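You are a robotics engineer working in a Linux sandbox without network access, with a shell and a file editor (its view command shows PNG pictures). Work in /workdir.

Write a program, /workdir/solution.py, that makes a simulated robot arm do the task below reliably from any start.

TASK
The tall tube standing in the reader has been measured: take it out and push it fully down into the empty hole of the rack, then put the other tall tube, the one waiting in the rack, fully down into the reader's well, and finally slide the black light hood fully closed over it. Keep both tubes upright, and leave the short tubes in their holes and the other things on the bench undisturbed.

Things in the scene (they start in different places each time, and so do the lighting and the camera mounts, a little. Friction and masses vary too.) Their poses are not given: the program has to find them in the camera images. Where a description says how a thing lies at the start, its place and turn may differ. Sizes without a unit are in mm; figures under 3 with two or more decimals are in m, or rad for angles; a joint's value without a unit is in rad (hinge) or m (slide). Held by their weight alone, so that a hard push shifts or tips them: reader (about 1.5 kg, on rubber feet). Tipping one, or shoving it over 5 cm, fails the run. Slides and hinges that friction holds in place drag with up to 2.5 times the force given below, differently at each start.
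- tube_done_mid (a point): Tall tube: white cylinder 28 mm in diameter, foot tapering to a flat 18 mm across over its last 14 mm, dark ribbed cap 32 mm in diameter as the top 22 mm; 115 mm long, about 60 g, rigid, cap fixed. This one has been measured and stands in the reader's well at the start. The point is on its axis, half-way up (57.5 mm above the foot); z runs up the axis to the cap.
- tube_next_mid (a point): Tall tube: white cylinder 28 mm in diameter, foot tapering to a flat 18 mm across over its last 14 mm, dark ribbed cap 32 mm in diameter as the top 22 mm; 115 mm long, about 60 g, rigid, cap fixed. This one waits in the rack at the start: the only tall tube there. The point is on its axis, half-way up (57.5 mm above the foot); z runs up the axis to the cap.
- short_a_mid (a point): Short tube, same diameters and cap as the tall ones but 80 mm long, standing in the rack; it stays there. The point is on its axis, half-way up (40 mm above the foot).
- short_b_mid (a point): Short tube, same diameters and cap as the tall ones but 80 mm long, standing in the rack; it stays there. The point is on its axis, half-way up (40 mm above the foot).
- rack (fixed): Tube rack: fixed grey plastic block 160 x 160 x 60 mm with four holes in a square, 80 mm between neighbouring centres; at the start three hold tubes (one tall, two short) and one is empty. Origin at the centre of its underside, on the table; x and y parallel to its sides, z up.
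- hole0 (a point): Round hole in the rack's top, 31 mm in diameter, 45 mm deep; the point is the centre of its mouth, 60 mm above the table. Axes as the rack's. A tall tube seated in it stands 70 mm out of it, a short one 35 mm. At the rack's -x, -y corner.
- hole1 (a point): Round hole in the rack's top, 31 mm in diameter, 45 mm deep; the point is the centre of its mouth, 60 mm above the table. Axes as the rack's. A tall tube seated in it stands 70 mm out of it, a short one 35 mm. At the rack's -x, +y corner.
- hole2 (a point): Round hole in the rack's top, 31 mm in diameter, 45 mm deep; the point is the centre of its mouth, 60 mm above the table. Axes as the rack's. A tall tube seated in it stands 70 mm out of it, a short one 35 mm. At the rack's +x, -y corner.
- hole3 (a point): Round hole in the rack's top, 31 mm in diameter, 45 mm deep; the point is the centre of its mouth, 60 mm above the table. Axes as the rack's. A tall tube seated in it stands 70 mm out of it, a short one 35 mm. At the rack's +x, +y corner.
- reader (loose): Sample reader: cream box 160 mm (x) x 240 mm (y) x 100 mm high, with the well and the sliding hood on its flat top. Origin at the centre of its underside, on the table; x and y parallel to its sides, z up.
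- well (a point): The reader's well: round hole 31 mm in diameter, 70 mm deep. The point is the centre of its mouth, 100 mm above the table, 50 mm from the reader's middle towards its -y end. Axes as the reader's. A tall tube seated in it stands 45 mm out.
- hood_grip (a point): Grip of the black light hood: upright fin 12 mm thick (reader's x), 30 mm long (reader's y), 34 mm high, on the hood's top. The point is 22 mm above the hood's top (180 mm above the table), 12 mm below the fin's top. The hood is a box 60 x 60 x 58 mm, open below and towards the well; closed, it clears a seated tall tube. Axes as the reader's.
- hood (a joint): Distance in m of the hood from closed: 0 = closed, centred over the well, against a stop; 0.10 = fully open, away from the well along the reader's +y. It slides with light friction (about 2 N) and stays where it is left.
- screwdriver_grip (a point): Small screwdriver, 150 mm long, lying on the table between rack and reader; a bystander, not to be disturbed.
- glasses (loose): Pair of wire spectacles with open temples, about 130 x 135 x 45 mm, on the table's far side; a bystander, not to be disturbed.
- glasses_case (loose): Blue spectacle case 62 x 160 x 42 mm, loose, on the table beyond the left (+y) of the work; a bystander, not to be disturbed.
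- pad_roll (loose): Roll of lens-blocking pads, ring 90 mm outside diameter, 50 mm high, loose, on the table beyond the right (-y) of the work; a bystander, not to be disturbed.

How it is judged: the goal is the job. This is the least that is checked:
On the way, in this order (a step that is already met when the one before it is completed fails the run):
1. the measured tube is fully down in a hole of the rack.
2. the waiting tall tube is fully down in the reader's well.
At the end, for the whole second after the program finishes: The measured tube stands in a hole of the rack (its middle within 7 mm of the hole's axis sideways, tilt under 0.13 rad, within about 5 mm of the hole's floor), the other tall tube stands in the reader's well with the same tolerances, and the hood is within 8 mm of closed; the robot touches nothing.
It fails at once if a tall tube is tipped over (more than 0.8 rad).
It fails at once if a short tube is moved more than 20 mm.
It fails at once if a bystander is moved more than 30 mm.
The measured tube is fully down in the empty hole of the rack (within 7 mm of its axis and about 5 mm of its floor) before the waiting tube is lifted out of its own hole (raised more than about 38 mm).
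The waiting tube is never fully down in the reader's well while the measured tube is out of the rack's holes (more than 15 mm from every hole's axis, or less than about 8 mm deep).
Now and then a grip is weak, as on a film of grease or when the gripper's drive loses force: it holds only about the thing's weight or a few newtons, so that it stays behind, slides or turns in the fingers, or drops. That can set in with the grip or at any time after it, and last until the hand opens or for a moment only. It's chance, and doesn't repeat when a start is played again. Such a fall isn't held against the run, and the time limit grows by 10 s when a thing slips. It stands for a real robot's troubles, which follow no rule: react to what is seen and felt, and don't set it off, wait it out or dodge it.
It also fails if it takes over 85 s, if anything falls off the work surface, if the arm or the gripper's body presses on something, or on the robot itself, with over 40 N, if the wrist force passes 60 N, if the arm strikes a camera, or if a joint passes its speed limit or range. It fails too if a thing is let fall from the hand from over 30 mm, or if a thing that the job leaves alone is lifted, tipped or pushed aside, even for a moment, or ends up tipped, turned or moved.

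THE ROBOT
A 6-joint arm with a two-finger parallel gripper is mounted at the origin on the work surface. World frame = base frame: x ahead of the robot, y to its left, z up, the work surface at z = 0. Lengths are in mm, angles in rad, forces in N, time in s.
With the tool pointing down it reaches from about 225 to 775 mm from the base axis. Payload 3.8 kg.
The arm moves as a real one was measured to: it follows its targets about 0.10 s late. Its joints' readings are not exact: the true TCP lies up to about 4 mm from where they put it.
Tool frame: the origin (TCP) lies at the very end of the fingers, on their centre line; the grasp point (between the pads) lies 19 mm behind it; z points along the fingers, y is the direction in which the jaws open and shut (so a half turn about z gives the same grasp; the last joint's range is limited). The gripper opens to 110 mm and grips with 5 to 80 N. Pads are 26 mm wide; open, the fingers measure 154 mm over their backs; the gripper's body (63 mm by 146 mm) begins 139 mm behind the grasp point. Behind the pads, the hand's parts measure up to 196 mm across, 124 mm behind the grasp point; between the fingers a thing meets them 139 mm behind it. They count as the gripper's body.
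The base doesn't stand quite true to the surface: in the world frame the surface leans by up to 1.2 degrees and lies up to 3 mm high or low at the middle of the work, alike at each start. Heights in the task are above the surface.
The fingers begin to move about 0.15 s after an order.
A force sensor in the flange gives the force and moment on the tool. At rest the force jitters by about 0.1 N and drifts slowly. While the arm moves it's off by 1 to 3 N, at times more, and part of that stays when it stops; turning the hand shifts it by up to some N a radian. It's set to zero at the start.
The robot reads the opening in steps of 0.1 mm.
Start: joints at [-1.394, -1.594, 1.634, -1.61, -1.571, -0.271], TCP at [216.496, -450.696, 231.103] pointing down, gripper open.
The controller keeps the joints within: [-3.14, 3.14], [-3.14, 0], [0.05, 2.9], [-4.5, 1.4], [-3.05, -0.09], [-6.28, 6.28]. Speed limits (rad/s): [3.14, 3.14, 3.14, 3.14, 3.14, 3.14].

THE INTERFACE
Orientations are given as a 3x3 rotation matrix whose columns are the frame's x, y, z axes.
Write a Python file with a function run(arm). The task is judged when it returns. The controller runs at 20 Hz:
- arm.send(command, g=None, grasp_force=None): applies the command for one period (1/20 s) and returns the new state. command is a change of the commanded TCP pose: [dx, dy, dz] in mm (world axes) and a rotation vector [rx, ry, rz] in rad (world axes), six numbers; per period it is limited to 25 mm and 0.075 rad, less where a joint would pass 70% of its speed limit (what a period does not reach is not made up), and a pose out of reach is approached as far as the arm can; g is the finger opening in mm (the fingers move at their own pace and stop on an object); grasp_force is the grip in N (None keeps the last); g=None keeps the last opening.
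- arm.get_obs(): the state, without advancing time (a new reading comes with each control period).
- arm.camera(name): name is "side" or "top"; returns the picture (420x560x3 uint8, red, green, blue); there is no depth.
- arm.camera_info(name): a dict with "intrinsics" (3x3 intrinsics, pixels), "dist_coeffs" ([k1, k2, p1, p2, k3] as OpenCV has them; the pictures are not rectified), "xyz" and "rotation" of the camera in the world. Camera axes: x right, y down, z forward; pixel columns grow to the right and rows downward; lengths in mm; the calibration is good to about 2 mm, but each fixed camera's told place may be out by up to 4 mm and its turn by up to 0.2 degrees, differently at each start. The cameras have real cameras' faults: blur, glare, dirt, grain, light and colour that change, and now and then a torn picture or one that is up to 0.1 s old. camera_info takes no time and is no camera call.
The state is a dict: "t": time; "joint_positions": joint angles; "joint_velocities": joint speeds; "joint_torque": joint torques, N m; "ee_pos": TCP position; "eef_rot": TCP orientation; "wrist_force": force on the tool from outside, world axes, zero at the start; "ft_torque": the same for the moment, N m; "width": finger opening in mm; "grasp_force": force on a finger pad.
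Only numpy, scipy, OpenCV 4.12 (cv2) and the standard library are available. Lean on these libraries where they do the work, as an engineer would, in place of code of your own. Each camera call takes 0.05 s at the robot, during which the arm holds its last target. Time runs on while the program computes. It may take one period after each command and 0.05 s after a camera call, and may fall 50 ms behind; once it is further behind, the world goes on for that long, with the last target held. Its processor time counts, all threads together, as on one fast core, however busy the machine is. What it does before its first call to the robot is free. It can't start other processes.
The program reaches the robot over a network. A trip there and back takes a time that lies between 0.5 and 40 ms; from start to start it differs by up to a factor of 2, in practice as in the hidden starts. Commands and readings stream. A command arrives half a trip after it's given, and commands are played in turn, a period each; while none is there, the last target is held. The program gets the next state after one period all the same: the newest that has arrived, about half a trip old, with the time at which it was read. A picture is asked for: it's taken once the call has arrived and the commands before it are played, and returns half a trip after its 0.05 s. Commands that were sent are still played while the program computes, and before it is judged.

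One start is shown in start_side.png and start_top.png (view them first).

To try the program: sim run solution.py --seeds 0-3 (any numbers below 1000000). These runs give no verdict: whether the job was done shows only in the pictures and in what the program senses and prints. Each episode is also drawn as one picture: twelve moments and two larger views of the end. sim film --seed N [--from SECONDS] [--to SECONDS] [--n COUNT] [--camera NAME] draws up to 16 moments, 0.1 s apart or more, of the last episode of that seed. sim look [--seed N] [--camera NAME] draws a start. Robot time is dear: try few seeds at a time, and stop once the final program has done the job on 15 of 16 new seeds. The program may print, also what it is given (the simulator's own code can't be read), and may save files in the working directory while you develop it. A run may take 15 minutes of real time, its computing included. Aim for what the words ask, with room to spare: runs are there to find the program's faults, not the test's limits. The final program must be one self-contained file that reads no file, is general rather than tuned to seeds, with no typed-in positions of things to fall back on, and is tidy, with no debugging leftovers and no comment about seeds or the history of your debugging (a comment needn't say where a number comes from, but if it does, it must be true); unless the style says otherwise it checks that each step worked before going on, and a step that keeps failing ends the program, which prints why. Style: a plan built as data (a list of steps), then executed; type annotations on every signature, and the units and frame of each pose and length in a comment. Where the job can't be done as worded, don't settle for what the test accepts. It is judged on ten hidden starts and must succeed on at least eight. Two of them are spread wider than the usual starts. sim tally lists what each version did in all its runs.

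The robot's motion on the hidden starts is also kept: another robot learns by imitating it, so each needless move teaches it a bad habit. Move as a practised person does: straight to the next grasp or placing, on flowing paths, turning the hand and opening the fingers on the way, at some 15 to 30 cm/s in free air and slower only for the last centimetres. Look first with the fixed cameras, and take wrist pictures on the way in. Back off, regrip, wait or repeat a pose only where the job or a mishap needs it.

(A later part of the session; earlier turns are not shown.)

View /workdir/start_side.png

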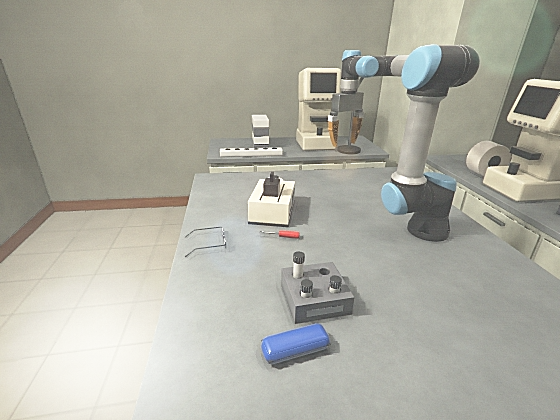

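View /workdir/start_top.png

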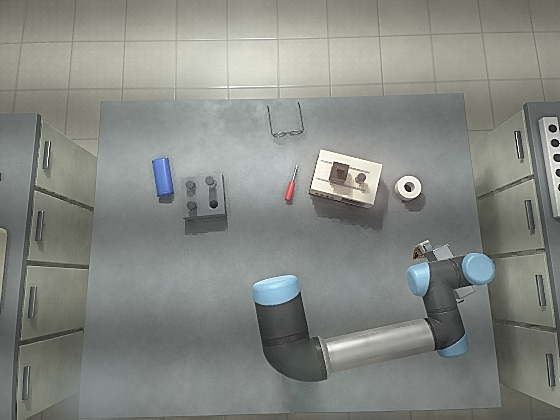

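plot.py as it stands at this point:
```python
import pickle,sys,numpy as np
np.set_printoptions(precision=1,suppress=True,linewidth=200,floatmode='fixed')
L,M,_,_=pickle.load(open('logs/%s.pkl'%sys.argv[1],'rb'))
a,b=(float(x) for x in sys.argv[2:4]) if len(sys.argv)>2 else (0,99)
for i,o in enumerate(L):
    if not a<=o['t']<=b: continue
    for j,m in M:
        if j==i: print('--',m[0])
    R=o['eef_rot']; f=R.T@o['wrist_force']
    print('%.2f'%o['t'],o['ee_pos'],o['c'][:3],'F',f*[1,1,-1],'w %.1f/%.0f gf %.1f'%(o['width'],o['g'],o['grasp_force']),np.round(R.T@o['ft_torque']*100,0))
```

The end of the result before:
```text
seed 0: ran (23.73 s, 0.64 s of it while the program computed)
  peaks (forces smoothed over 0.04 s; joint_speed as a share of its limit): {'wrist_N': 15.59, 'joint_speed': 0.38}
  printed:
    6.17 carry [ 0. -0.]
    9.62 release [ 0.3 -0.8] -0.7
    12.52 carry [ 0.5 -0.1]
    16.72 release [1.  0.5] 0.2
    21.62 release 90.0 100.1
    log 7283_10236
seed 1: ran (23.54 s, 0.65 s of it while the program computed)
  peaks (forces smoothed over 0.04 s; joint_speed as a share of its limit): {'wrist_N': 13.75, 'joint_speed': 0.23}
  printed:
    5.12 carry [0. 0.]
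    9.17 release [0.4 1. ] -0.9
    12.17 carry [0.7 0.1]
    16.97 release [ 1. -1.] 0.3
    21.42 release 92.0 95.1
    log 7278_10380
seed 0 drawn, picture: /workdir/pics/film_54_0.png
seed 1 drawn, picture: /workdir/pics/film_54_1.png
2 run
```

```bash
cd /workdir; python3 plot.py 7283_10236 4 23 | awk 'NR%1==0' | cut -c1-130 > /tmp/o; sed -n '1,125p' /tmp/o; echo ...; tail -75 /tmp/o
```

View /workdir/pics/film_54_0.png

```text
4.02 [411.5 181.4 180.1] [ 3.2 10.4 -1.8] F [0.3 3.5 0.7] w 56.0/56 gf 0.0 [-15.0   7.0   1.0]
4.07 [415.2 193.5 178.3] [ 2.5  8.0 -2.8] F [-0.9  4.8  2.0] w 56.0/56 gf 0.0 [-16.0  15.0  -0.0]
4.12 [418.3 203.9 176.2] [ 1.5  4.9 -4.5] F [-0.9  5.5  0.8] w 56.0/56 gf 0.0 [-16.0  22.0  -1.0]
4.17 [420.8 212.0 173.2] [ 0.8  2.7 -7.1] F [-1.3  4.6  1.1] w 56.0/56 gf 0.0 [-14.0  26.0   0.0]
4.22 [422.5 217.5 168.4] [ 0.3  1.0 -9.9] F [-0.7  5.2  2.4] w 56.0/56 gf 0.0 [-15.0  22.0   0.0]
4.27 [423.7 220.8 161.6] [  0.1   0.3 -11.6] F [-1.0  5.1  2.2] w 56.0/56 gf 0.0 [-15.0  14.0   0.0]
4.32 [424.2 222.5 152.3] [  0.0   0.1 -10.0] F [-0.4  4.6  1.1] w 56.0/56 gf 0.0 [-16.0   6.0   1.0]
4.37 [424.3 223.2 142.0] [ 0.0  0.1 -7.8] F [-0.9  3.4 -1.0] w 56.0/56 gf 0.0 [-16.0   1.0   0.0]
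4.42 [424.2 223.4 132.3] [ 0.0  0.1 -5.6] F [-0.9  3.2 -0.6] w 56.0/56 gf 0.0 [-14.0  -2.0  -0.0]
4.47 [424.0 223.5 124.4] [ 0.0  0.0 -3.4] F [-0.2  4.1 -2.1] w 56.0/56 gf 0.0 [-16.0  -4.0  -1.0]
4.52 [424.0 223.6 118.6] [ 0.0  0.0 -1.2] F [-1.1  4.5 -1.7] w 56.0/56 gf 0.0 [-16.0  -4.0   1.0]
-- close
4.57 [423.9 223.6 115.0] [0.0 0.0 0.0] F [-0.9  4.9 -1.3] w 56.0/56 gf 0.0 [-17.0  -3.0   0.0]
4.62 [424.1 223.6 113.3] [0.0 0.0 0.0] F [-1.6  4.4 -0.5] w 56.0/56 gf 0.0 [-15.0  -4.0   1.0]
4.67 [424.1 223.6 112.6] [0.0 0.0 0.0] F [-1.7  4.4 -0.5] w 56.0/56 gf 0.0 [-15.0  -5.0   0.0]
4.72 [424.2 223.7 112.4] [0.0 0.0 0.0] F [-1.2  4.3  0.2] w 56.0/54 gf 0.0 [-15.0  -3.0  -1.0]
4.77 [424.2 223.7 112.4] [0.0 0.0 0.0] F [-1.4  4.1  0.0] w 56.0/51 gf 0.0 [-15.0  -5.0  -1.0]
4.82 [424.3 223.7 112.4] [0.0 0.0 0.0] F [-1.1  4.3  0.1] w 56.0/48 gf 0.0 [-16.0  -5.0  -0.0]
4.87 [424.3 223.7 112.4] [0.0 0.0 0.0] F [-1.3  4.2  0.4] w 54.7/46 gf 0.0 [-15.0  -4.0  -1.0]
4.92 [424.2 223.7 112.4] [0.0 0.0 0.0] F [-0.9  4.4  0.3] w 52.6/44 gf 0.0 [-14.0  -4.0   1.0]
4.97 [424.2 223.7 112.4] [0.0 0.0 0.0] F [-1.1  4.4  0.4] w 50.3/41 gf 0.0 [-15.0  -4.0  -1.0]
5.02 [424.3 223.6 112.4] [0.0 0.0 0.0] F [-1.3  4.2  0.3] w 47.9/38 gf 0.0 [-13.0  -4.0   1.0]
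5.07 [424.3 223.7 112.4] [0.0 0.0 0.0] F [-1.4  4.2  0.2] w 45.4/36 gf 0.0 [-15.0  -3.0   0.0]
5.12 [424.2 223.7 112.4] [0.0 0.0 0.0] F [-1.3  4.2  0.3] w 42.8/34 gf 0.0 [-15.0  -4.0  -0.0]
5.17 [424.3 223.7 112.4] [0.0 0.0 0.0] F [-1.7  4.2  0.2] w 40.5/31 gf 0.0 [-15.0  -3.0   0.0]
5.22 [424.3 223.7 112.4] [0.0 0.0 0.0] F [-1.3  4.3  0.4] w 37.9/28 gf 0.0 [-15.0  -4.0  -0.0]
5.27 [424.3 223.7 112.4] [0.0 0.0 0.0] F [-1.2  4.4  0.3] w 35.4/26 gf 0.0 [-14.0  -4.0  -0.0]
5.32 [424.3 223.7 112.4] [0.0 0.0 0.0] F [-1.4  4.2  0.2] w 32.9/24 gf 0.0 [-17.0  -5.0  -0.0]
5.37 [424.3 223.7 112.4] [0.0 0.0 0.0] F [-1.2  4.6  0.2] w 30.5/22 gf 5.2 [-17.0  -5.0   2.0]
5.42 [424.2 223.7 112.4] [0.0 0.0 0.0] F [-1.1  4.3 -0.3] w 29.4/0 gf 20.0 [-17.0  -5.0  -1.0]
5.47 [424.3 223.7 112.4] [0.0 0.0 0.0] F [-1.1  4.3  0.1] w 29.4/0 gf 20.0 [-18.0  -4.0   0.0]
5.52 [424.3 223.7 112.4] [0.0 0.0 0.0] F [-1.4  4.2  0.1] w 29.4/0 gf 20.0 [-18.0  -3.0  -0.0]
5.57 [424.3 223.7 112.4] [0.0 0.0 0.0] F [-1.4  4.3  0.0] w 29.4/0 gf 20.0 [-18.0  -4.0  -0.0]
5.62 [424.3 223.7 112.4] [0.0 0.0 0.0] F [-1.2  4.3  0.3] w 29.4/0 gf 20.0 [-18.0  -5.0   0.0]
-- lift
5.67 [424.3 223.7 112.4] [-0.0 -0.0  1.5] F [-1.2  4.6  0.1] w 29.4/0 gf 20.0 [-21.0  -4.0   0.0]
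5.72 [424.1 223.7 112.8] [-0.0 -0.0  3.0] F [-1.4  4.6 -1.3] w 29.4/0 gf 20.0 [-15.0  -3.0   0.0]
5.77 [424.0 223.6 114.2] [-0.0 -0.0  4.5] F [-1.4  4.9 -1.7] w 29.4/0 gf 20.0 [-15.0  -4.0  -0.0]
5.82 [424.0 223.6 117.0] [-0.0 -0.1  6.0] F [-1.4  4.8 -1.7] w 29.4/0 gf 20.0 [-15.0  -3.0   1.0]
5.87 [424.0 223.5 121.3] [-0.0 -0.1  6.5] F [-1.9  5.0 -1.6] w 29.4/0 gf 20.0 [-16.0  -4.0   0.0]
5.92 [424.0 223.5 126.8] [-0.0 -0.1  6.5] F [-1.5  5.2 -0.8] w 29.4/0 gf 20.0 [-16.0  -5.0  -0.0]
5.97 [424.1 223.4 133.0] [-0.0 -0.1  6.5] F [-1.0  5.7  0.2] w 29.4/0 gf 20.0 [-17.0  -4.0   0.0]
6.02 [424.1 223.4 139.4] [-0.0 -0.1  6.5] F [-0.8  4.2 -0.7] w 29.4/0 gf 20.0 [-15.0  -3.0   0.0]
6.07 [424.1 223.3 145.9] [-0.0 -0.1  6.5] F [-0.4  4.2 -0.5] w 29.4/0 gf 20.0 [-16.0  -4.0   0.0]
6.12 [424.1 223.3 152.4] [-0.0 -0.1  6.5] F [-0.9  4.1 -1.0] w 29.4/0 gf 20.0 [-16.0  -3.0   0.0]
6.17 [424.1 223.2 158.9] [-0.0 -0.1  6.5] F [-1.8  3.8 -0.3] w 29.4/0 gf 20.0 [-16.0  -3.0  -0.0]
-- carry
6.22 [424.0 223.1 165.4] [-0.0 -0.1  7.6] F [-2.9  4.7 -0.6] w 29.4/0 gf 20.0 [-17.0  -4.0  -0.0]
6.27 [424.0 223.0 172.2] [-0.0 -0.1  9.8] F [-2.3  3.5 -1.7] w 29.4/0 gf 20.0 [-17.0  -3.0   0.0]
6.32 [423.8 222.9 180.1] [-0.1 -0.1 12.1] F [-2.5  3.6 -1.3] w 29.4/0 gf 20.0 [-16.0  -4.0  -0.0]
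6.37 [423.8 222.8 189.7] [-0.1 -0.2 13.8] F [-2.1  4.0 -2.7] w 29.4/0 gf 20.0 [-16.0  -3.0  -0.0]
6.42 [423.8 222.7 201.4] [-0.0 -0.2 12.9] F [-1.2  2.6 -3.0] w 29.4/0 gf 20.0 [-14.0  -5.0  -1.0]
6.47 [423.9 222.6 214.1] [ 0.1 -0.5 10.6] F [-2.3  3.5 -0.9] w 29.4/0 gf 20.0 [-15.0  -3.0  -0.0]
6.52 [424.1 222.3 226.5] [ 0.5 -1.5  8.2] F [-2.8  2.9 -0.9] w 29.4/0 gf 20.0 [-13.0   0.0   1.0]
6.57 [424.4 221.7 237.2] [ 1.2 -3.4  5.2] F [-2.3  3.1 -0.1] w 29.4/0 gf 20.0 [-7.0  8.0 -1.0]
6.62 [425.0 220.0 245.6] [ 2.2 -5.9  2.8] F [0.3 3.3 0.6] w 29.4/0 gf 20.0 [-1.0 14.0  0.0]
6.67 [426.2 216.5 251.3] [ 3.3 -8.5  1.0] F [0.3 4.6 0.3] w 29.4/0 gf 20.0 [ 2.0 21.0  1.0]
6.72 [428.3 210.9 254.7] [  4.1 -10.6  -0.1] F [-0.2  4.1  1.2] w 29.4/0 gf 20.0 [ 4.0 20.0  1.0]
6.77 [431.3 202.9 256.2] [  4.8 -12.5  -1.1] F [-0.3  3.4 -0.5] w 29.4/0 gf 20.0 [ 4.0 18.0 -0.0]
6.82 [435.3 192.7 256.5] [  4.9 -12.7  -3.0] F [-0.5  4.2 -0.3] w 29.4/0 gf 20.0 [-3.0 13.0  0.0]
6.87 [439.8 181.1 255.2] [  4.8 -12.4  -4.2] F [-0.5  4.2  2.0] w 29.4/0 gf 20.0 [-7.0  4.0  0.0]
6.92 [444.6 168.8 252.6] [  4.8 -12.3  -4.4] F [-1.2  2.5  1.3] w 29.4/0 gf 20.0 [-13.0  -2.0   0.0]
6.97 [449.4 156.4 249.0] [  4.8 -12.3  -4.5] F [-1.2  4.2 -0.0] w 29.4/0 gf 20.0 [-14.0  -4.0   1.0]
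7.02 [454.1 144.0 244.7] [  4.8 -12.3  -4.5] F [-1.3  4.0  0.1] w 29.4/0 gf 20.0 [-15.0  -5.0  -0.0]
7.07 [458.9 131.7 240.3] [  4.8 -12.3  -4.5] F [-1.3  3.8  0.3] w 29.4/0 gf 20.0 [-14.0  -5.0  -0.0]
7.12 [463.6 119.4 235.8] [  4.8 -12.3  -4.5] F [-0.2  3.4  0.4] w 29.4/0 gf 20.0 [-13.0  -3.0   1.0]
7.17 [468.4 107.0 231.4] [  4.8 -12.3  -4.5] F [0.8 4.0 1.7] w 29.4/0 gf 20.0 [-16.0  -3.0  -0.0]
7.22 [473.2  94.8 227.0] [  4.8 -12.3  -4.5] F [-0.1  3.4 -0.9] w 29.4/0 gf 20.0 [-15.0  -3.0  -1.0]
7.27 [478.0  82.4 222.5] [  4.8 -12.3  -4.5] F [-0.2  2.9 -1.0] w 29.4/0 gf 20.0 [-14.0  -3.0   1.0]
7.32 [482.7  70.1 218.1] [  4.8 -12.3  -4.5] F [-0.0  4.7 -0.4] w 29.4/0 gf 20.0 [-15.0  -4.0   1.0]
7.37 [487.6  57.8 213.7] [  4.8 -12.3  -4.5] F [-0.4  4.8 -0.3] w 29.4/0 gf 20.0 [-15.0  -4.0  -0.0]
7.42 [492.3  45.5 209.2] [  4.8 -12.3  -4.5] F [-0.8  2.7 -0.1] w 29.4/0 gf 20.0 [-14.0  -5.0   0.0]
7.47 [497.1  33.2 204.7] [  4.8 -12.3  -4.5] F [-0.1  3.0 -0.6] w 29.4/0 gf 20.0 [-14.0  -2.0   0.0]
7.52 [501.9  20.9 200.3] [  4.8 -12.3  -4.5] F [-0.9  4.4 -0.8] w 29.4/0 gf 20.0 [-15.0  -4.0   1.0]
7.57 [506.6   8.5 195.8] [  4.6 -11.9  -4.4] F [-0.3  4.6 -1.7] w 29.4/0 gf 20.0 [-15.0  -4.0  -0.0]
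7.62 [511.3  -3.6 191.4] [ 3.8 -9.9 -4.2] F [-1.4  4.4 -1.4] w 29.4/0 gf 20.0 [-22.0 -11.0   0.0]
7.67 [515.7 -15.1 187.0] [ 2.8 -7.1 -4.9] F [-1.9  3.7 -1.9] w 29.4/0 gf 20.0 [-28.0 -19.0   1.0]
7.72 [519.5 -24.8 182.6] [ 1.6 -4.0 -6.3] F [-1.6  5.0 -0.6] w 29.4/0 gf 20.0 [-34.0 -28.0   0.0]
7.77 [522.3 -32.1 177.4] [ 0.7 -1.7 -8.5] F [-2.1  4.6  0.4] w 29.4/0 gf 20.0 [-34.0 -31.0   1.0]
7.82 [524.3 -36.9 171.0] [ 0.2 -0.3 -7.1] F [-1.3  5.5 -0.0] w 29.4/0 gf 20.0 [-35.0 -28.0   0.0]
7.87 [525.1 -39.3 163.6] [ 0.1 -0.0 -4.8] F [-1.6  5.4 -0.1] w 29.4/0 gf 20.0 [-28.0 -18.0   1.0]
7.92 [525.3 -40.2 156.9] [ 0.0 -0.0 -2.6] F [ 0.3  3.9 -0.6] w 29.4/0 gf 20.0 [-21.0 -11.0   1.0]
-- insert
7.97 [525.4 -40.5 152.0] [ 0.0  0.0 -1.5] F [-1.3  4.3 -1.5] w 29.4/0 gf 20.0 [-17.0  -8.0   0.0]
8.02 [525.4 -40.6 148.8] [ 0.0  0.0 -1.5] F [-1.8  4.3 -1.1] w 29.4/0 gf 20.0 [-15.0  -6.0   0.0]
8.07 [525.6 -40.6 146.8] [ 0.0  0.0 -1.5] F [-0.7  4.1 -0.6] w 29.4/0 gf 20.0 [-17.0  -4.0   0.0]
8.12 [525.7 -40.6 145.1] [ 0.0  0.0 -1.5] F [-0.9  4.1 -0.2] w 29.4/0 gf 20.0 [-16.0  -5.0   0.0]
8.17 [525.7 -40.6 143.6] [ 0.0  0.0 -1.5] F [-1.3  3.9 -0.2] w 29.4/0 gf 20.0 [-16.0  -5.0   0.0]
8.22 [525.7 -40.6 142.1] [ 0.0  0.0 -1.5] F [-1.2  3.9 -0.0] w 29.4/0 gf 20.0 [-15.0  -5.0   0.0]
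8.27 [525.8 -40.5 140.6] [ 0.0  0.0 -1.5] F [-1.0  4.4 -0.4] w 29.4/0 gf 20.0 [-15.0  -5.0  -1.0]
8.32 [525.7 -40.5 139.1] [ 0.0  0.0 -1.5] F [-1.3  4.3 -0.1] w 29.4/0 gf 20.0 [-15.0  -6.0   1.0]
8.37 [525.8 -40.5 137.6] [ 0.0  0.0 -1.5] F [-2.0  4.4 -0.5] w 29.4/0 gf 20.0 [-16.0  -6.0   0.0]
8.42 [525.8 -40.5 136.1] [ 0.0 -0.0 -1.5] F [-1.3  4.2 -0.1] w 29.4/0 gf 20.0 [-14.0  -5.0   1.0]
8.47 [525.8 -40.5 134.6] [ 0.0  0.0 -1.5] F [-1.5  4.0 -0.2] w 29.4/0 gf 20.0 [-16.0  -6.0   1.0]
8.52 [525.8 -40.5 133.1] [ 0.0  0.0 -1.5] F [-0.9  4.0 -0.5] w 29.4/0 gf 20.0 [-17.0  -5.0  -0.0]
8.57 [525.8 -40.5 131.6] [ 0.0  0.0 -1.5] F [-1.1  4.8 -0.7] w 29.4/0 gf 20.0 [-16.0  -5.0   0.0]
8.62 [525.8 -40.4 130.1] [ 0.0  0.0 -1.5] F [-2.1  4.7 -0.7] w 29.4/0 gf 20.0 [-16.0  -6.0   0.0]
8.67 [525.8 -40.4 128.6] [ 0.0 -0.0 -1.5] F [-1.8  4.5 -0.8] w 29.4/0 gf 20.0 [-16.0  -7.0   2.0]
8.72 [525.8 -40.5 127.1] [ 0.0 -0.0 -1.5] F [-1.6  4.8  0.4] w 29.4/0 gf 20.0 [-21.0 -17.0   1.0]
8.77 [525.8 -40.6 125.6] [ 0.0  0.0 -1.5] F [-1.5  5.6 -0.3] w 29.4/0 gf 20.0 [-32.0 -27.0   0.0]
8.82 [525.9 -40.6 124.2] [ 0.1 -0.0 -1.5] F [-1.5  4.6 -1.0] w 29.4/0 gf 20.0 [-31.0 -28.0   0.0]
8.87 [525.9 -40.5 122.6] [ 0.0  0.0 -2.5] F [-1.8  4.4 -0.6] w 29.4/0 gf 20.0 [-29.0 -30.0  -1.0]
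8.92 [526.0 -40.6 120.8] [ 0.0  0.0 -3.5] F [-1.9  4.3  0.6] w 29.4/0 gf 20.0 [-27.0 -29.0   0.0]
8.97 [526.1 -40.6 118.4] [ 0.0  0.0 -4.5] F [-2.9  4.4  1.2] w 29.4/0 gf 20.0 [-26.0 -30.0   1.0]
9.02 [526.1 -40.6 115.1] [ 0.0 -0.0 -4.5] F [-2.0  4.6  0.8] w 29.4/0 gf 20.0 [-26.0 -30.0   0.0]
9.07 [526.1 -40.6 111.0] [ 0.0  0.0 -3.3] F [-2.7  4.3 -0.1] w 29.4/0 gf 20.0 [-28.0 -31.0   0.0]
9.12 [526.0 -40.5 106.9] [ 0.0 -0.0 -2.3] F [-2.6  4.5 -0.3] w 29.4/0 gf 20.0 [-29.0 -33.0  -0.0]
9.17 [526.0 -40.6 103.5] [ 0.0 -0.0 -1.6] F [-2.0  5.4 -0.8] w 29.4/0 gf 20.0 [-40.0 -35.0   0.0]
9.22 [526.0 -40.6 101.0] [ 0.0 -0.0 -1.1] F [-2.9  5.0 -0.9] w 29.4/0 gf 20.0 [-39.0 -37.0   0.0]
9.27 [526.0 -40.7  99.3] [ 0.0 -0.1 -0.8] F [-1.9  5.7 -0.2] w 29.4/0 gf 20.0 [-39.0 -35.0   1.0]
9.32 [526.0 -40.7  97.9] [ 0.1 -0.0 -0.6] F [-2.0  5.1 -0.6] w 29.4/0 gf 20.0 [-40.0 -35.0   1.0]
9.37 [526.1 -40.7  97.0] [ 0.0 -0.0 -0.6] F [-1.8  5.3 -0.4] w 29.4/0 gf 20.0 [-33.0 -34.0  -0.0]
9.42 [526.1 -40.8  96.3] [ 0.0 -0.0 -0.6] F [-1.9  4.9 -0.2] w 29.4/0 gf 20.0 [-30.0 -31.0   1.0]
9.47 [526.1 -40.8  95.7] [ 0.0 -0.0 -0.6] F [-2.2  4.9 -0.2] w 29.4/0 gf 20.0 [-29.0 -31.0  -0.0]
9.52 [526.2 -40.8  95.1] [ 0.0 -0.0 -0.6] F [-2.0  4.7 -0.6] w 29.4/0 gf 20.0 [-28.0 -30.0   0.0]
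9.57 [526.2 -40.9  94.5] [ 0.0 -0.0 -0.6] F [-1.9  5.0 -0.1] w 29.4/0 gf 20.0 [-25.0 -28.0  -0.0]
9.62 [526.5 -41.0  94.2] [ 0.0 -0.0 -0.6] F [-1.8  4.5  9.0] w 29.4/0 gf 20.0 [  6.0 -28.0   1.0]
-- release
9.67 [526.8 -41.1  94.0] [0.0 0.0 0.0] F [-2.4  3.7 13.9] w 29.4/56 gf 20.0 [ 16.0 -29.0  -1.0]
9.72 [527.0 -41.2  93.9] [0.0 0.0 0.0] F [-2.2  3.3 15.7] w 29.4/56 gf 20.0 [ 30.0 -29.0  -0.0]
9.77 [527.1 -41.2  93.9] [0.0 0.0 0.0] F [-2.1  2.9 16.2] w 29.4/56 gf 20.0 [ 35.0 -28.0   0.0]
9.82 [526.9 -41.1  93.6] [0.0 0.0 0.0] F [-1.2  4.7 -0.4] w 34.3/56 gf 0.0 [-15.0  -6.0  -0.0]
9.87 [526.4 -40.9  92.9] [0.0 0.0 0.0] F [-1.4  4.2 -0.3] w 47.2/56 gf 0.0 [-12.0  -6.0  -0.0]
-- approach
9.92 [526.3 -40.8  92.7] [-0.0 -0.0  1.1] F [-1.2  4.5  0.1] w 52.9/56 gf 0.0 [-17.0  -5.0  -0.0]
...
18.82 [450.5 308.9 167.4] [-0.0 -0.0 -0.0] F [-1.2  4.3 -0.0] w 30.4/21 gf 0.0 [-16.0  -5.0  -1.0]
18.87 [450.5 308.8 167.4] [-0.0 -0.0 -0.0] F [-1.3  4.7  0.0] w 27.9/18 gf 0.0 [-16.0  -4.0  -1.0]
18.92 [450.5 308.8 167.5] [ 0.0 -0.0 -0.0] F [-1.3  4.4 -0.2] w 25.3/16 gf 0.0 [-15.0  -4.0  -0.0]
18.97 [450.5 308.8 167.4] [-0.0 -0.0 -0.0] F [-1.2  4.2 -0.1] w 23.0/14 gf 0.0 [-16.0  -4.0   0.0]
19.02 [450.5 308.8 167.4] [-0.0 -0.0 -0.0] F [-1.7  4.7 -0.1] w 20.4/11 gf 0.0 [-15.0  -5.0  -1.0]
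19.07 [450.5 308.7 167.4] [ 0.0 -0.0 -0.0] F [-1.4  4.5 -0.1] w 17.9/8 gf 0.0 [-15.0  -5.0   0.0]
19.12 [450.5 308.7 167.5] [ 0.0 -0.0 -0.0] F [-1.3  4.7  0.1] w 15.4/6 gf 0.0 [-15.0  -4.0  -0.0]
19.17 [450.5 308.7 167.4] [ 0.0 -0.0 -0.0] F [-1.2  4.8 -0.1] w 12.9/4 gf 0.0 [-14.0  -5.0  -1.0]
19.22 [450.6 308.7 167.4] [ 0.0 -0.0 -0.0] F [-1.0  4.8 -0.3] w 11.6/2 gf 5.0 [-22.0   2.0  -2.0]
19.27 [450.5 308.6 167.4] [ 0.0 -0.0 -0.0] F [-1.1  4.7 -0.3] w 10.6/0 gf 20.0 [-24.0   5.0  -2.0]
19.32 [450.6 308.7 167.4] [ 0.0 -0.0 -0.0] F [-1.0  4.8 -0.4] w 10.6/0 gf 20.0 [-21.0   7.0  -2.0]
19.37 [450.5 308.7 167.5] [ 0.0 -0.0 -0.0] F [-1.1  4.5 -0.3] w 10.6/0 gf 20.0 [-20.0   8.0  -2.0]
19.42 [450.6 308.6 167.4] [ 0.0 -0.0 -0.0] F [-1.1  4.7  0.0] w 10.6/0 gf 20.0 [-20.0  11.0  -1.0]
19.47 [450.5 308.6 167.4] [ 0.0 -0.0 -0.0] F [-1.0  4.4 -0.2] w 10.6/0 gf 20.0 [-20.0  11.0  -2.0]
-- slide
19.52 [450.6 308.6 167.4] [-0.4 -1.4 -0.0] F [-0.5  4.6  0.0] w 10.6/0 gf 20.0 [-20.0  21.0  -1.0]
19.57 [450.4 308.3 167.4] [-0.9 -2.9 -0.0] F [ 1.3  5.0 -0.5] w 10.6/0 gf 20.0 [-25.0  77.0   0.0]
19.62 [450.0 306.9 167.4] [-1.3 -4.3 -0.1] F [ 2.4  4.9 -0.7] w 10.6/0 gf 20.0 [-26.0  85.0   1.0]
19.67 [449.2 304.2 167.3] [-1.7 -5.8 -0.1] F [ 2.9  4.1 -1.7] w 10.6/0 gf 20.0 [-22.0  92.0   1.0]
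19.72 [448.0 300.0 167.3] [-1.9 -6.2 -0.1] F [ 2.1  3.8 -0.9] w 10.6/0 gf 20.0 [-22.0  95.0   0.0]
19.77 [446.4 294.8 167.2] [-1.9 -6.2 -0.1] F [ 1.9  4.7 -1.0] w 10.6/0 gf 20.0 [-22.0  91.0  -0.0]
19.82 [444.7 288.9 167.1] [-1.8 -6.2 -0.1] F [ 1.2  4.1 -1.1] w 10.6/0 gf 20.0 [-22.0  87.0  -1.0]
19.87 [442.9 282.8 167.1] [-1.9 -6.2 -0.1] F [ 0.3  4.1 -2.9] w 10.6/0 gf 20.0 [-24.0  87.0  -2.0]
19.92 [441.0 276.6 167.0] [-1.9 -6.2 -0.1] F [ 1.1  4.8 -1.8] w 10.6/0 gf 20.0 [-27.0  86.0  -1.0]
19.97 [439.2 270.3 166.9] [-1.9 -6.2 -0.1] F [ 0.8  5.2 -1.8] w 10.6/0 gf 20.0 [-29.0  86.0  -2.0]
20.02 [437.4 264.1 166.8] [-1.8 -6.2 -0.1] F [ 2.1  4.6 -3.5] w 10.6/0 gf 20.0 [-32.0  86.0  -2.0]
20.07 [435.5 257.9 166.7] [-1.8 -6.2 -0.1] F [ 1.9  5.5 -3.8] w 10.6/0 gf 20.0 [-34.0  87.0  -1.0]
20.12 [433.6 251.6 166.7] [-1.7 -5.7 -0.1] F [ 1.3  5.5 -2.7] w 10.6/0 gf 20.0 [-35.0  84.0  -2.0]
20.17 [431.8 245.5 166.6] [-1.2 -4.0 -0.0] F [ 0.4  5.3 -2.4] w 10.6/0 gf 20.0 [-35.0  74.0  -2.0]
20.22 [430.3 240.2 166.5] [-0.8 -2.8 -0.0] F [ 0.2  4.1 -2.4] w 10.6/0 gf 20.0 [-32.0  63.0  -2.0]
20.27 [429.0 235.9 166.5] [-0.6 -2.0 -0.0] F [ 0.1  5.3 -2.7] w 10.6/0 gf 20.0 [-32.0  59.0  -3.0]
20.32 [428.1 232.8 166.4] [-0.4 -1.4 -0.0] F [ 1.0  5.4 -2.8] w 10.6/0 gf 20.0 [-34.0  59.0  -2.0]
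20.37 [427.4 230.6 166.4] [-0.3 -1.0 -0.0] F [ 0.1  4.9 -2.3] w 10.6/0 gf 20.0 [-35.0  58.0  -2.0]
20.42 [427.0 229.0 166.4] [-0.2 -0.7 -0.0] F [ 1.0  5.2 -2.0] w 10.6/0 gf 20.0 [-39.0  59.0  -1.0]
20.47 [426.7 227.9 166.4] [-0.2 -0.7 -0.0] F [ 0.7  5.0 -2.0] w 10.6/0 gf 20.0 [-38.0  62.0  -0.0]
20.52 [426.4 227.1 166.4] [-0.2 -0.7 -0.0] F [ 0.9  4.9 -1.8] w 10.6/0 gf 20.0 [-37.0  62.0  -1.0]
20.57 [426.2 226.4 166.4] [-0.2 -0.7 -0.0] F [ 1.2  5.3 -2.0] w 10.6/0 gf 20.0 [-38.0  64.0   1.0]
20.62 [426.0 225.7 166.4] [-0.2 -0.7 -0.0] F [ 1.4  5.5 -2.1] w 10.6/0 gf 20.0 [-38.0  63.0   0.0]
20.67 [425.8 225.0 166.4] [-0.2 -0.7 -0.0] F [ 1.4  5.4 -2.1] w 10.6/0 gf 20.0 [-37.0  61.0   1.0]
20.72 [425.6 224.3 166.4] [-0.2 -0.7 -0.0] F [ 1.1  5.0 -2.0] w 10.6/0 gf 20.0 [-34.0  63.0  -0.0]
20.77 [425.5 223.9 166.4] [-0.2 -0.7 -0.0] F [ 4.6  4.7 -2.8] w 10.6/0 gf 20.0 [-33.0 171.0   2.0]
20.82 [425.3 223.3 166.4] [-0.2 -0.7 -0.0] F [ 4.1  4.6 -2.4] w 10.6/0 gf 20.0 [-23.0 159.0   2.0]
20.87 [425.1 222.6 166.3] [-0.2 -0.7 -0.0] F [ 4.2  4.5 -2.4] w 10.6/0 gf 20.0 [-21.0 160.0   1.0]
20.92 [424.9 222.0 166.4] [-0.2 -0.7 -0.0] F [ 4.0  3.9 -2.7] w 10.6/0 gf 20.0 [-19.0 160.0   2.0]
20.97 [424.7 221.3 166.3] [-0.2 -0.7 -0.0] F [ 4.0  4.7 -2.7] w 10.6/0 gf 20.0 [-18.0 160.0   2.0]
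21.02 [424.5 220.6 166.3] [-0.2 -0.7 -0.0] F [ 4.3  4.0 -2.1] w 10.6/0 gf 20.0 [-17.0 160.0   1.0]
21.07 [424.3 220.0 166.3] [-0.2 -0.7 -0.0] F [ 4.0  4.5 -2.2] w 10.6/0 gf 20.0 [-17.0 160.0   1.0]
21.12 [424.1 219.3 166.3] [-0.2 -0.7 -0.0] F [ 4.6  4.5 -2.5] w 10.6/0 gf 20.0 [-17.0 160.0   1.0]
21.17 [423.9 218.6 166.3] [-0.2 -0.7 -0.0] F [ 4.3  4.6 -2.0] w 10.6/0 gf 20.0 [-16.0 159.0   1.0]
21.22 [423.7 218.0 166.3] [-0.2 -0.7 -0.0] F [ 4.1  5.1 -1.7] w 10.6/0 gf 20.0 [-16.0 160.0   2.0]
21.27 [423.6 217.3 166.3] [-0.2 -0.7 -0.0] F [ 4.5  4.5 -2.0] w 10.6/0 gf 20.0 [-17.0 160.0   0.0]
21.32 [423.3 216.6 166.2] [-0.2 -0.7 -0.0] F [ 4.6  3.8 -2.7] w 10.6/0 gf 20.0 [-13.0 162.0   2.0]
21.37 [423.2 215.9 166.2] [-0.2 -0.7 -0.0] F [ 4.3  4.1 -1.9] w 10.6/0 gf 20.0 [-15.0 160.0   1.0]
21.42 [423.0 215.2 166.2] [-0.2 -0.7 -0.0] F [ 4.7  4.1 -1.9] w 10.6/0 gf 20.0 [-15.0 160.0   1.0]
21.47 [422.8 214.6 166.3] [-0.2 -0.7 -0.0] F [ 4.0  4.2 -2.4] w 10.6/0 gf 20.0 [-18.0 160.0   1.0]
21.52 [422.6 213.9 166.2] [-0.2 -0.7 -0.0] F [ 4.1  4.2 -2.1] w 10.6/0 gf 20.0 [-19.0 161.0   2.0]
21.57 [422.4 213.2 166.2] [-0.2 -0.7 -0.0] F [ 4.9  4.6 -2.7] w 10.6/0 gf 20.0 [-20.0 159.0   2.0]
21.62 [422.2 212.6 166.2] [-0.2 -0.7 -0.0] F [ 4.5  4.4 -2.5] w 10.6/0 gf 20.0 [-19.0 159.0   2.0]
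-- release
21.67 [422.0 211.9 166.2] [0.0 0.0 0.0] F [ 4.4  4.4 -2.8] w 10.6/40 gf 20.0 [-18.0 157.0   1.0]
21.72 [421.9 211.4 166.2] [0.0 0.0 0.0] F [ 4.0  4.7 -2.3] w 10.6/40 gf 20.0 [-15.0 149.0   0.0]
21.77 [421.8 211.2 166.2] [0.0 0.0 0.0] F [ 4.6  4.6 -2.3] w 10.6/40 gf 20.0 [-17.0 156.0   2.0]
21.82 [421.8 211.0 166.2] [0.0 0.0 0.0] F [-0.7  4.9 -0.0] w 15.5/40 gf 0.0 [-16.0  -8.0   1.0]
21.87 [421.8 210.6 166.2] [0.0 0.0 0.0] F [-0.7  4.7  0.2] w 29.4/40 gf 0.0 [-17.0  -4.0   2.0]
21.92 [421.8 210.6 166.2] [-0.0 -0.0  1.0] F [-0.7  4.4  0.2] w 36.3/40 gf 0.0 [-16.0  -3.0   1.0]
21.97 [421.7 210.6 166.5] [-0.0 -0.0  3.0] F [-0.6  4.4 -0.5] w 38.6/40 gf 0.0 [-16.0  -2.0   1.0]
22.02 [421.6 210.5 167.8] [-0.0 -0.1  5.0] F [-0.6  4.5 -1.4] w 39.5/40 gf 0.0 [-16.0  -3.0   0.0]
22.07 [421.6 210.5 170.6] [-0.0 -0.1  6.9] F [-1.0  5.0 -0.6] w 39.9/40 gf 0.0 [-16.0  -4.0  -0.0]
22.12 [421.5 210.4 175.4] [-0.0 -0.1  8.9] F [-1.5  5.2 -1.7] w 39.9/40 gf 0.0 [-16.0  -4.0   0.0]
22.17 [421.5 210.4 182.0] [-0.0 -0.1 10.4] F [-0.6  4.0 -2.2] w 40.0/40 gf 0.0 [-15.0  -3.0  -1.0]
22.22 [421.6 210.3 190.5] [-0.0 -0.1  8.9] F [-1.5  4.6 -1.1] w 40.0/40 gf 0.0 [-16.0  -4.0   0.0]
22.27 [421.7 210.2 199.7] [-0.0 -0.1  6.9] F [-0.8  4.5  1.2] w 40.0/40 gf 0.0 [-17.0  -3.0  -1.0]
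22.32 [421.8 210.1 208.4] [-0.0 -0.1  5.0] F [0.3 4.6 1.3] w 40.0/40 gf 0.0 [-17.0  -5.0   1.0]
22.37 [421.9 210.1 215.5] [-0.0 -0.0  3.0] F [0.4 3.8 0.6] w 40.0/40 gf 0.0 [-15.0  -3.0  -0.0]
22.42 [421.9 210.0 220.7] [-0.0 -0.0  1.0] F [-1.2  4.0  0.5] w 40.0/40 gf 0.0 [-16.0  -4.0  -0.0]
```

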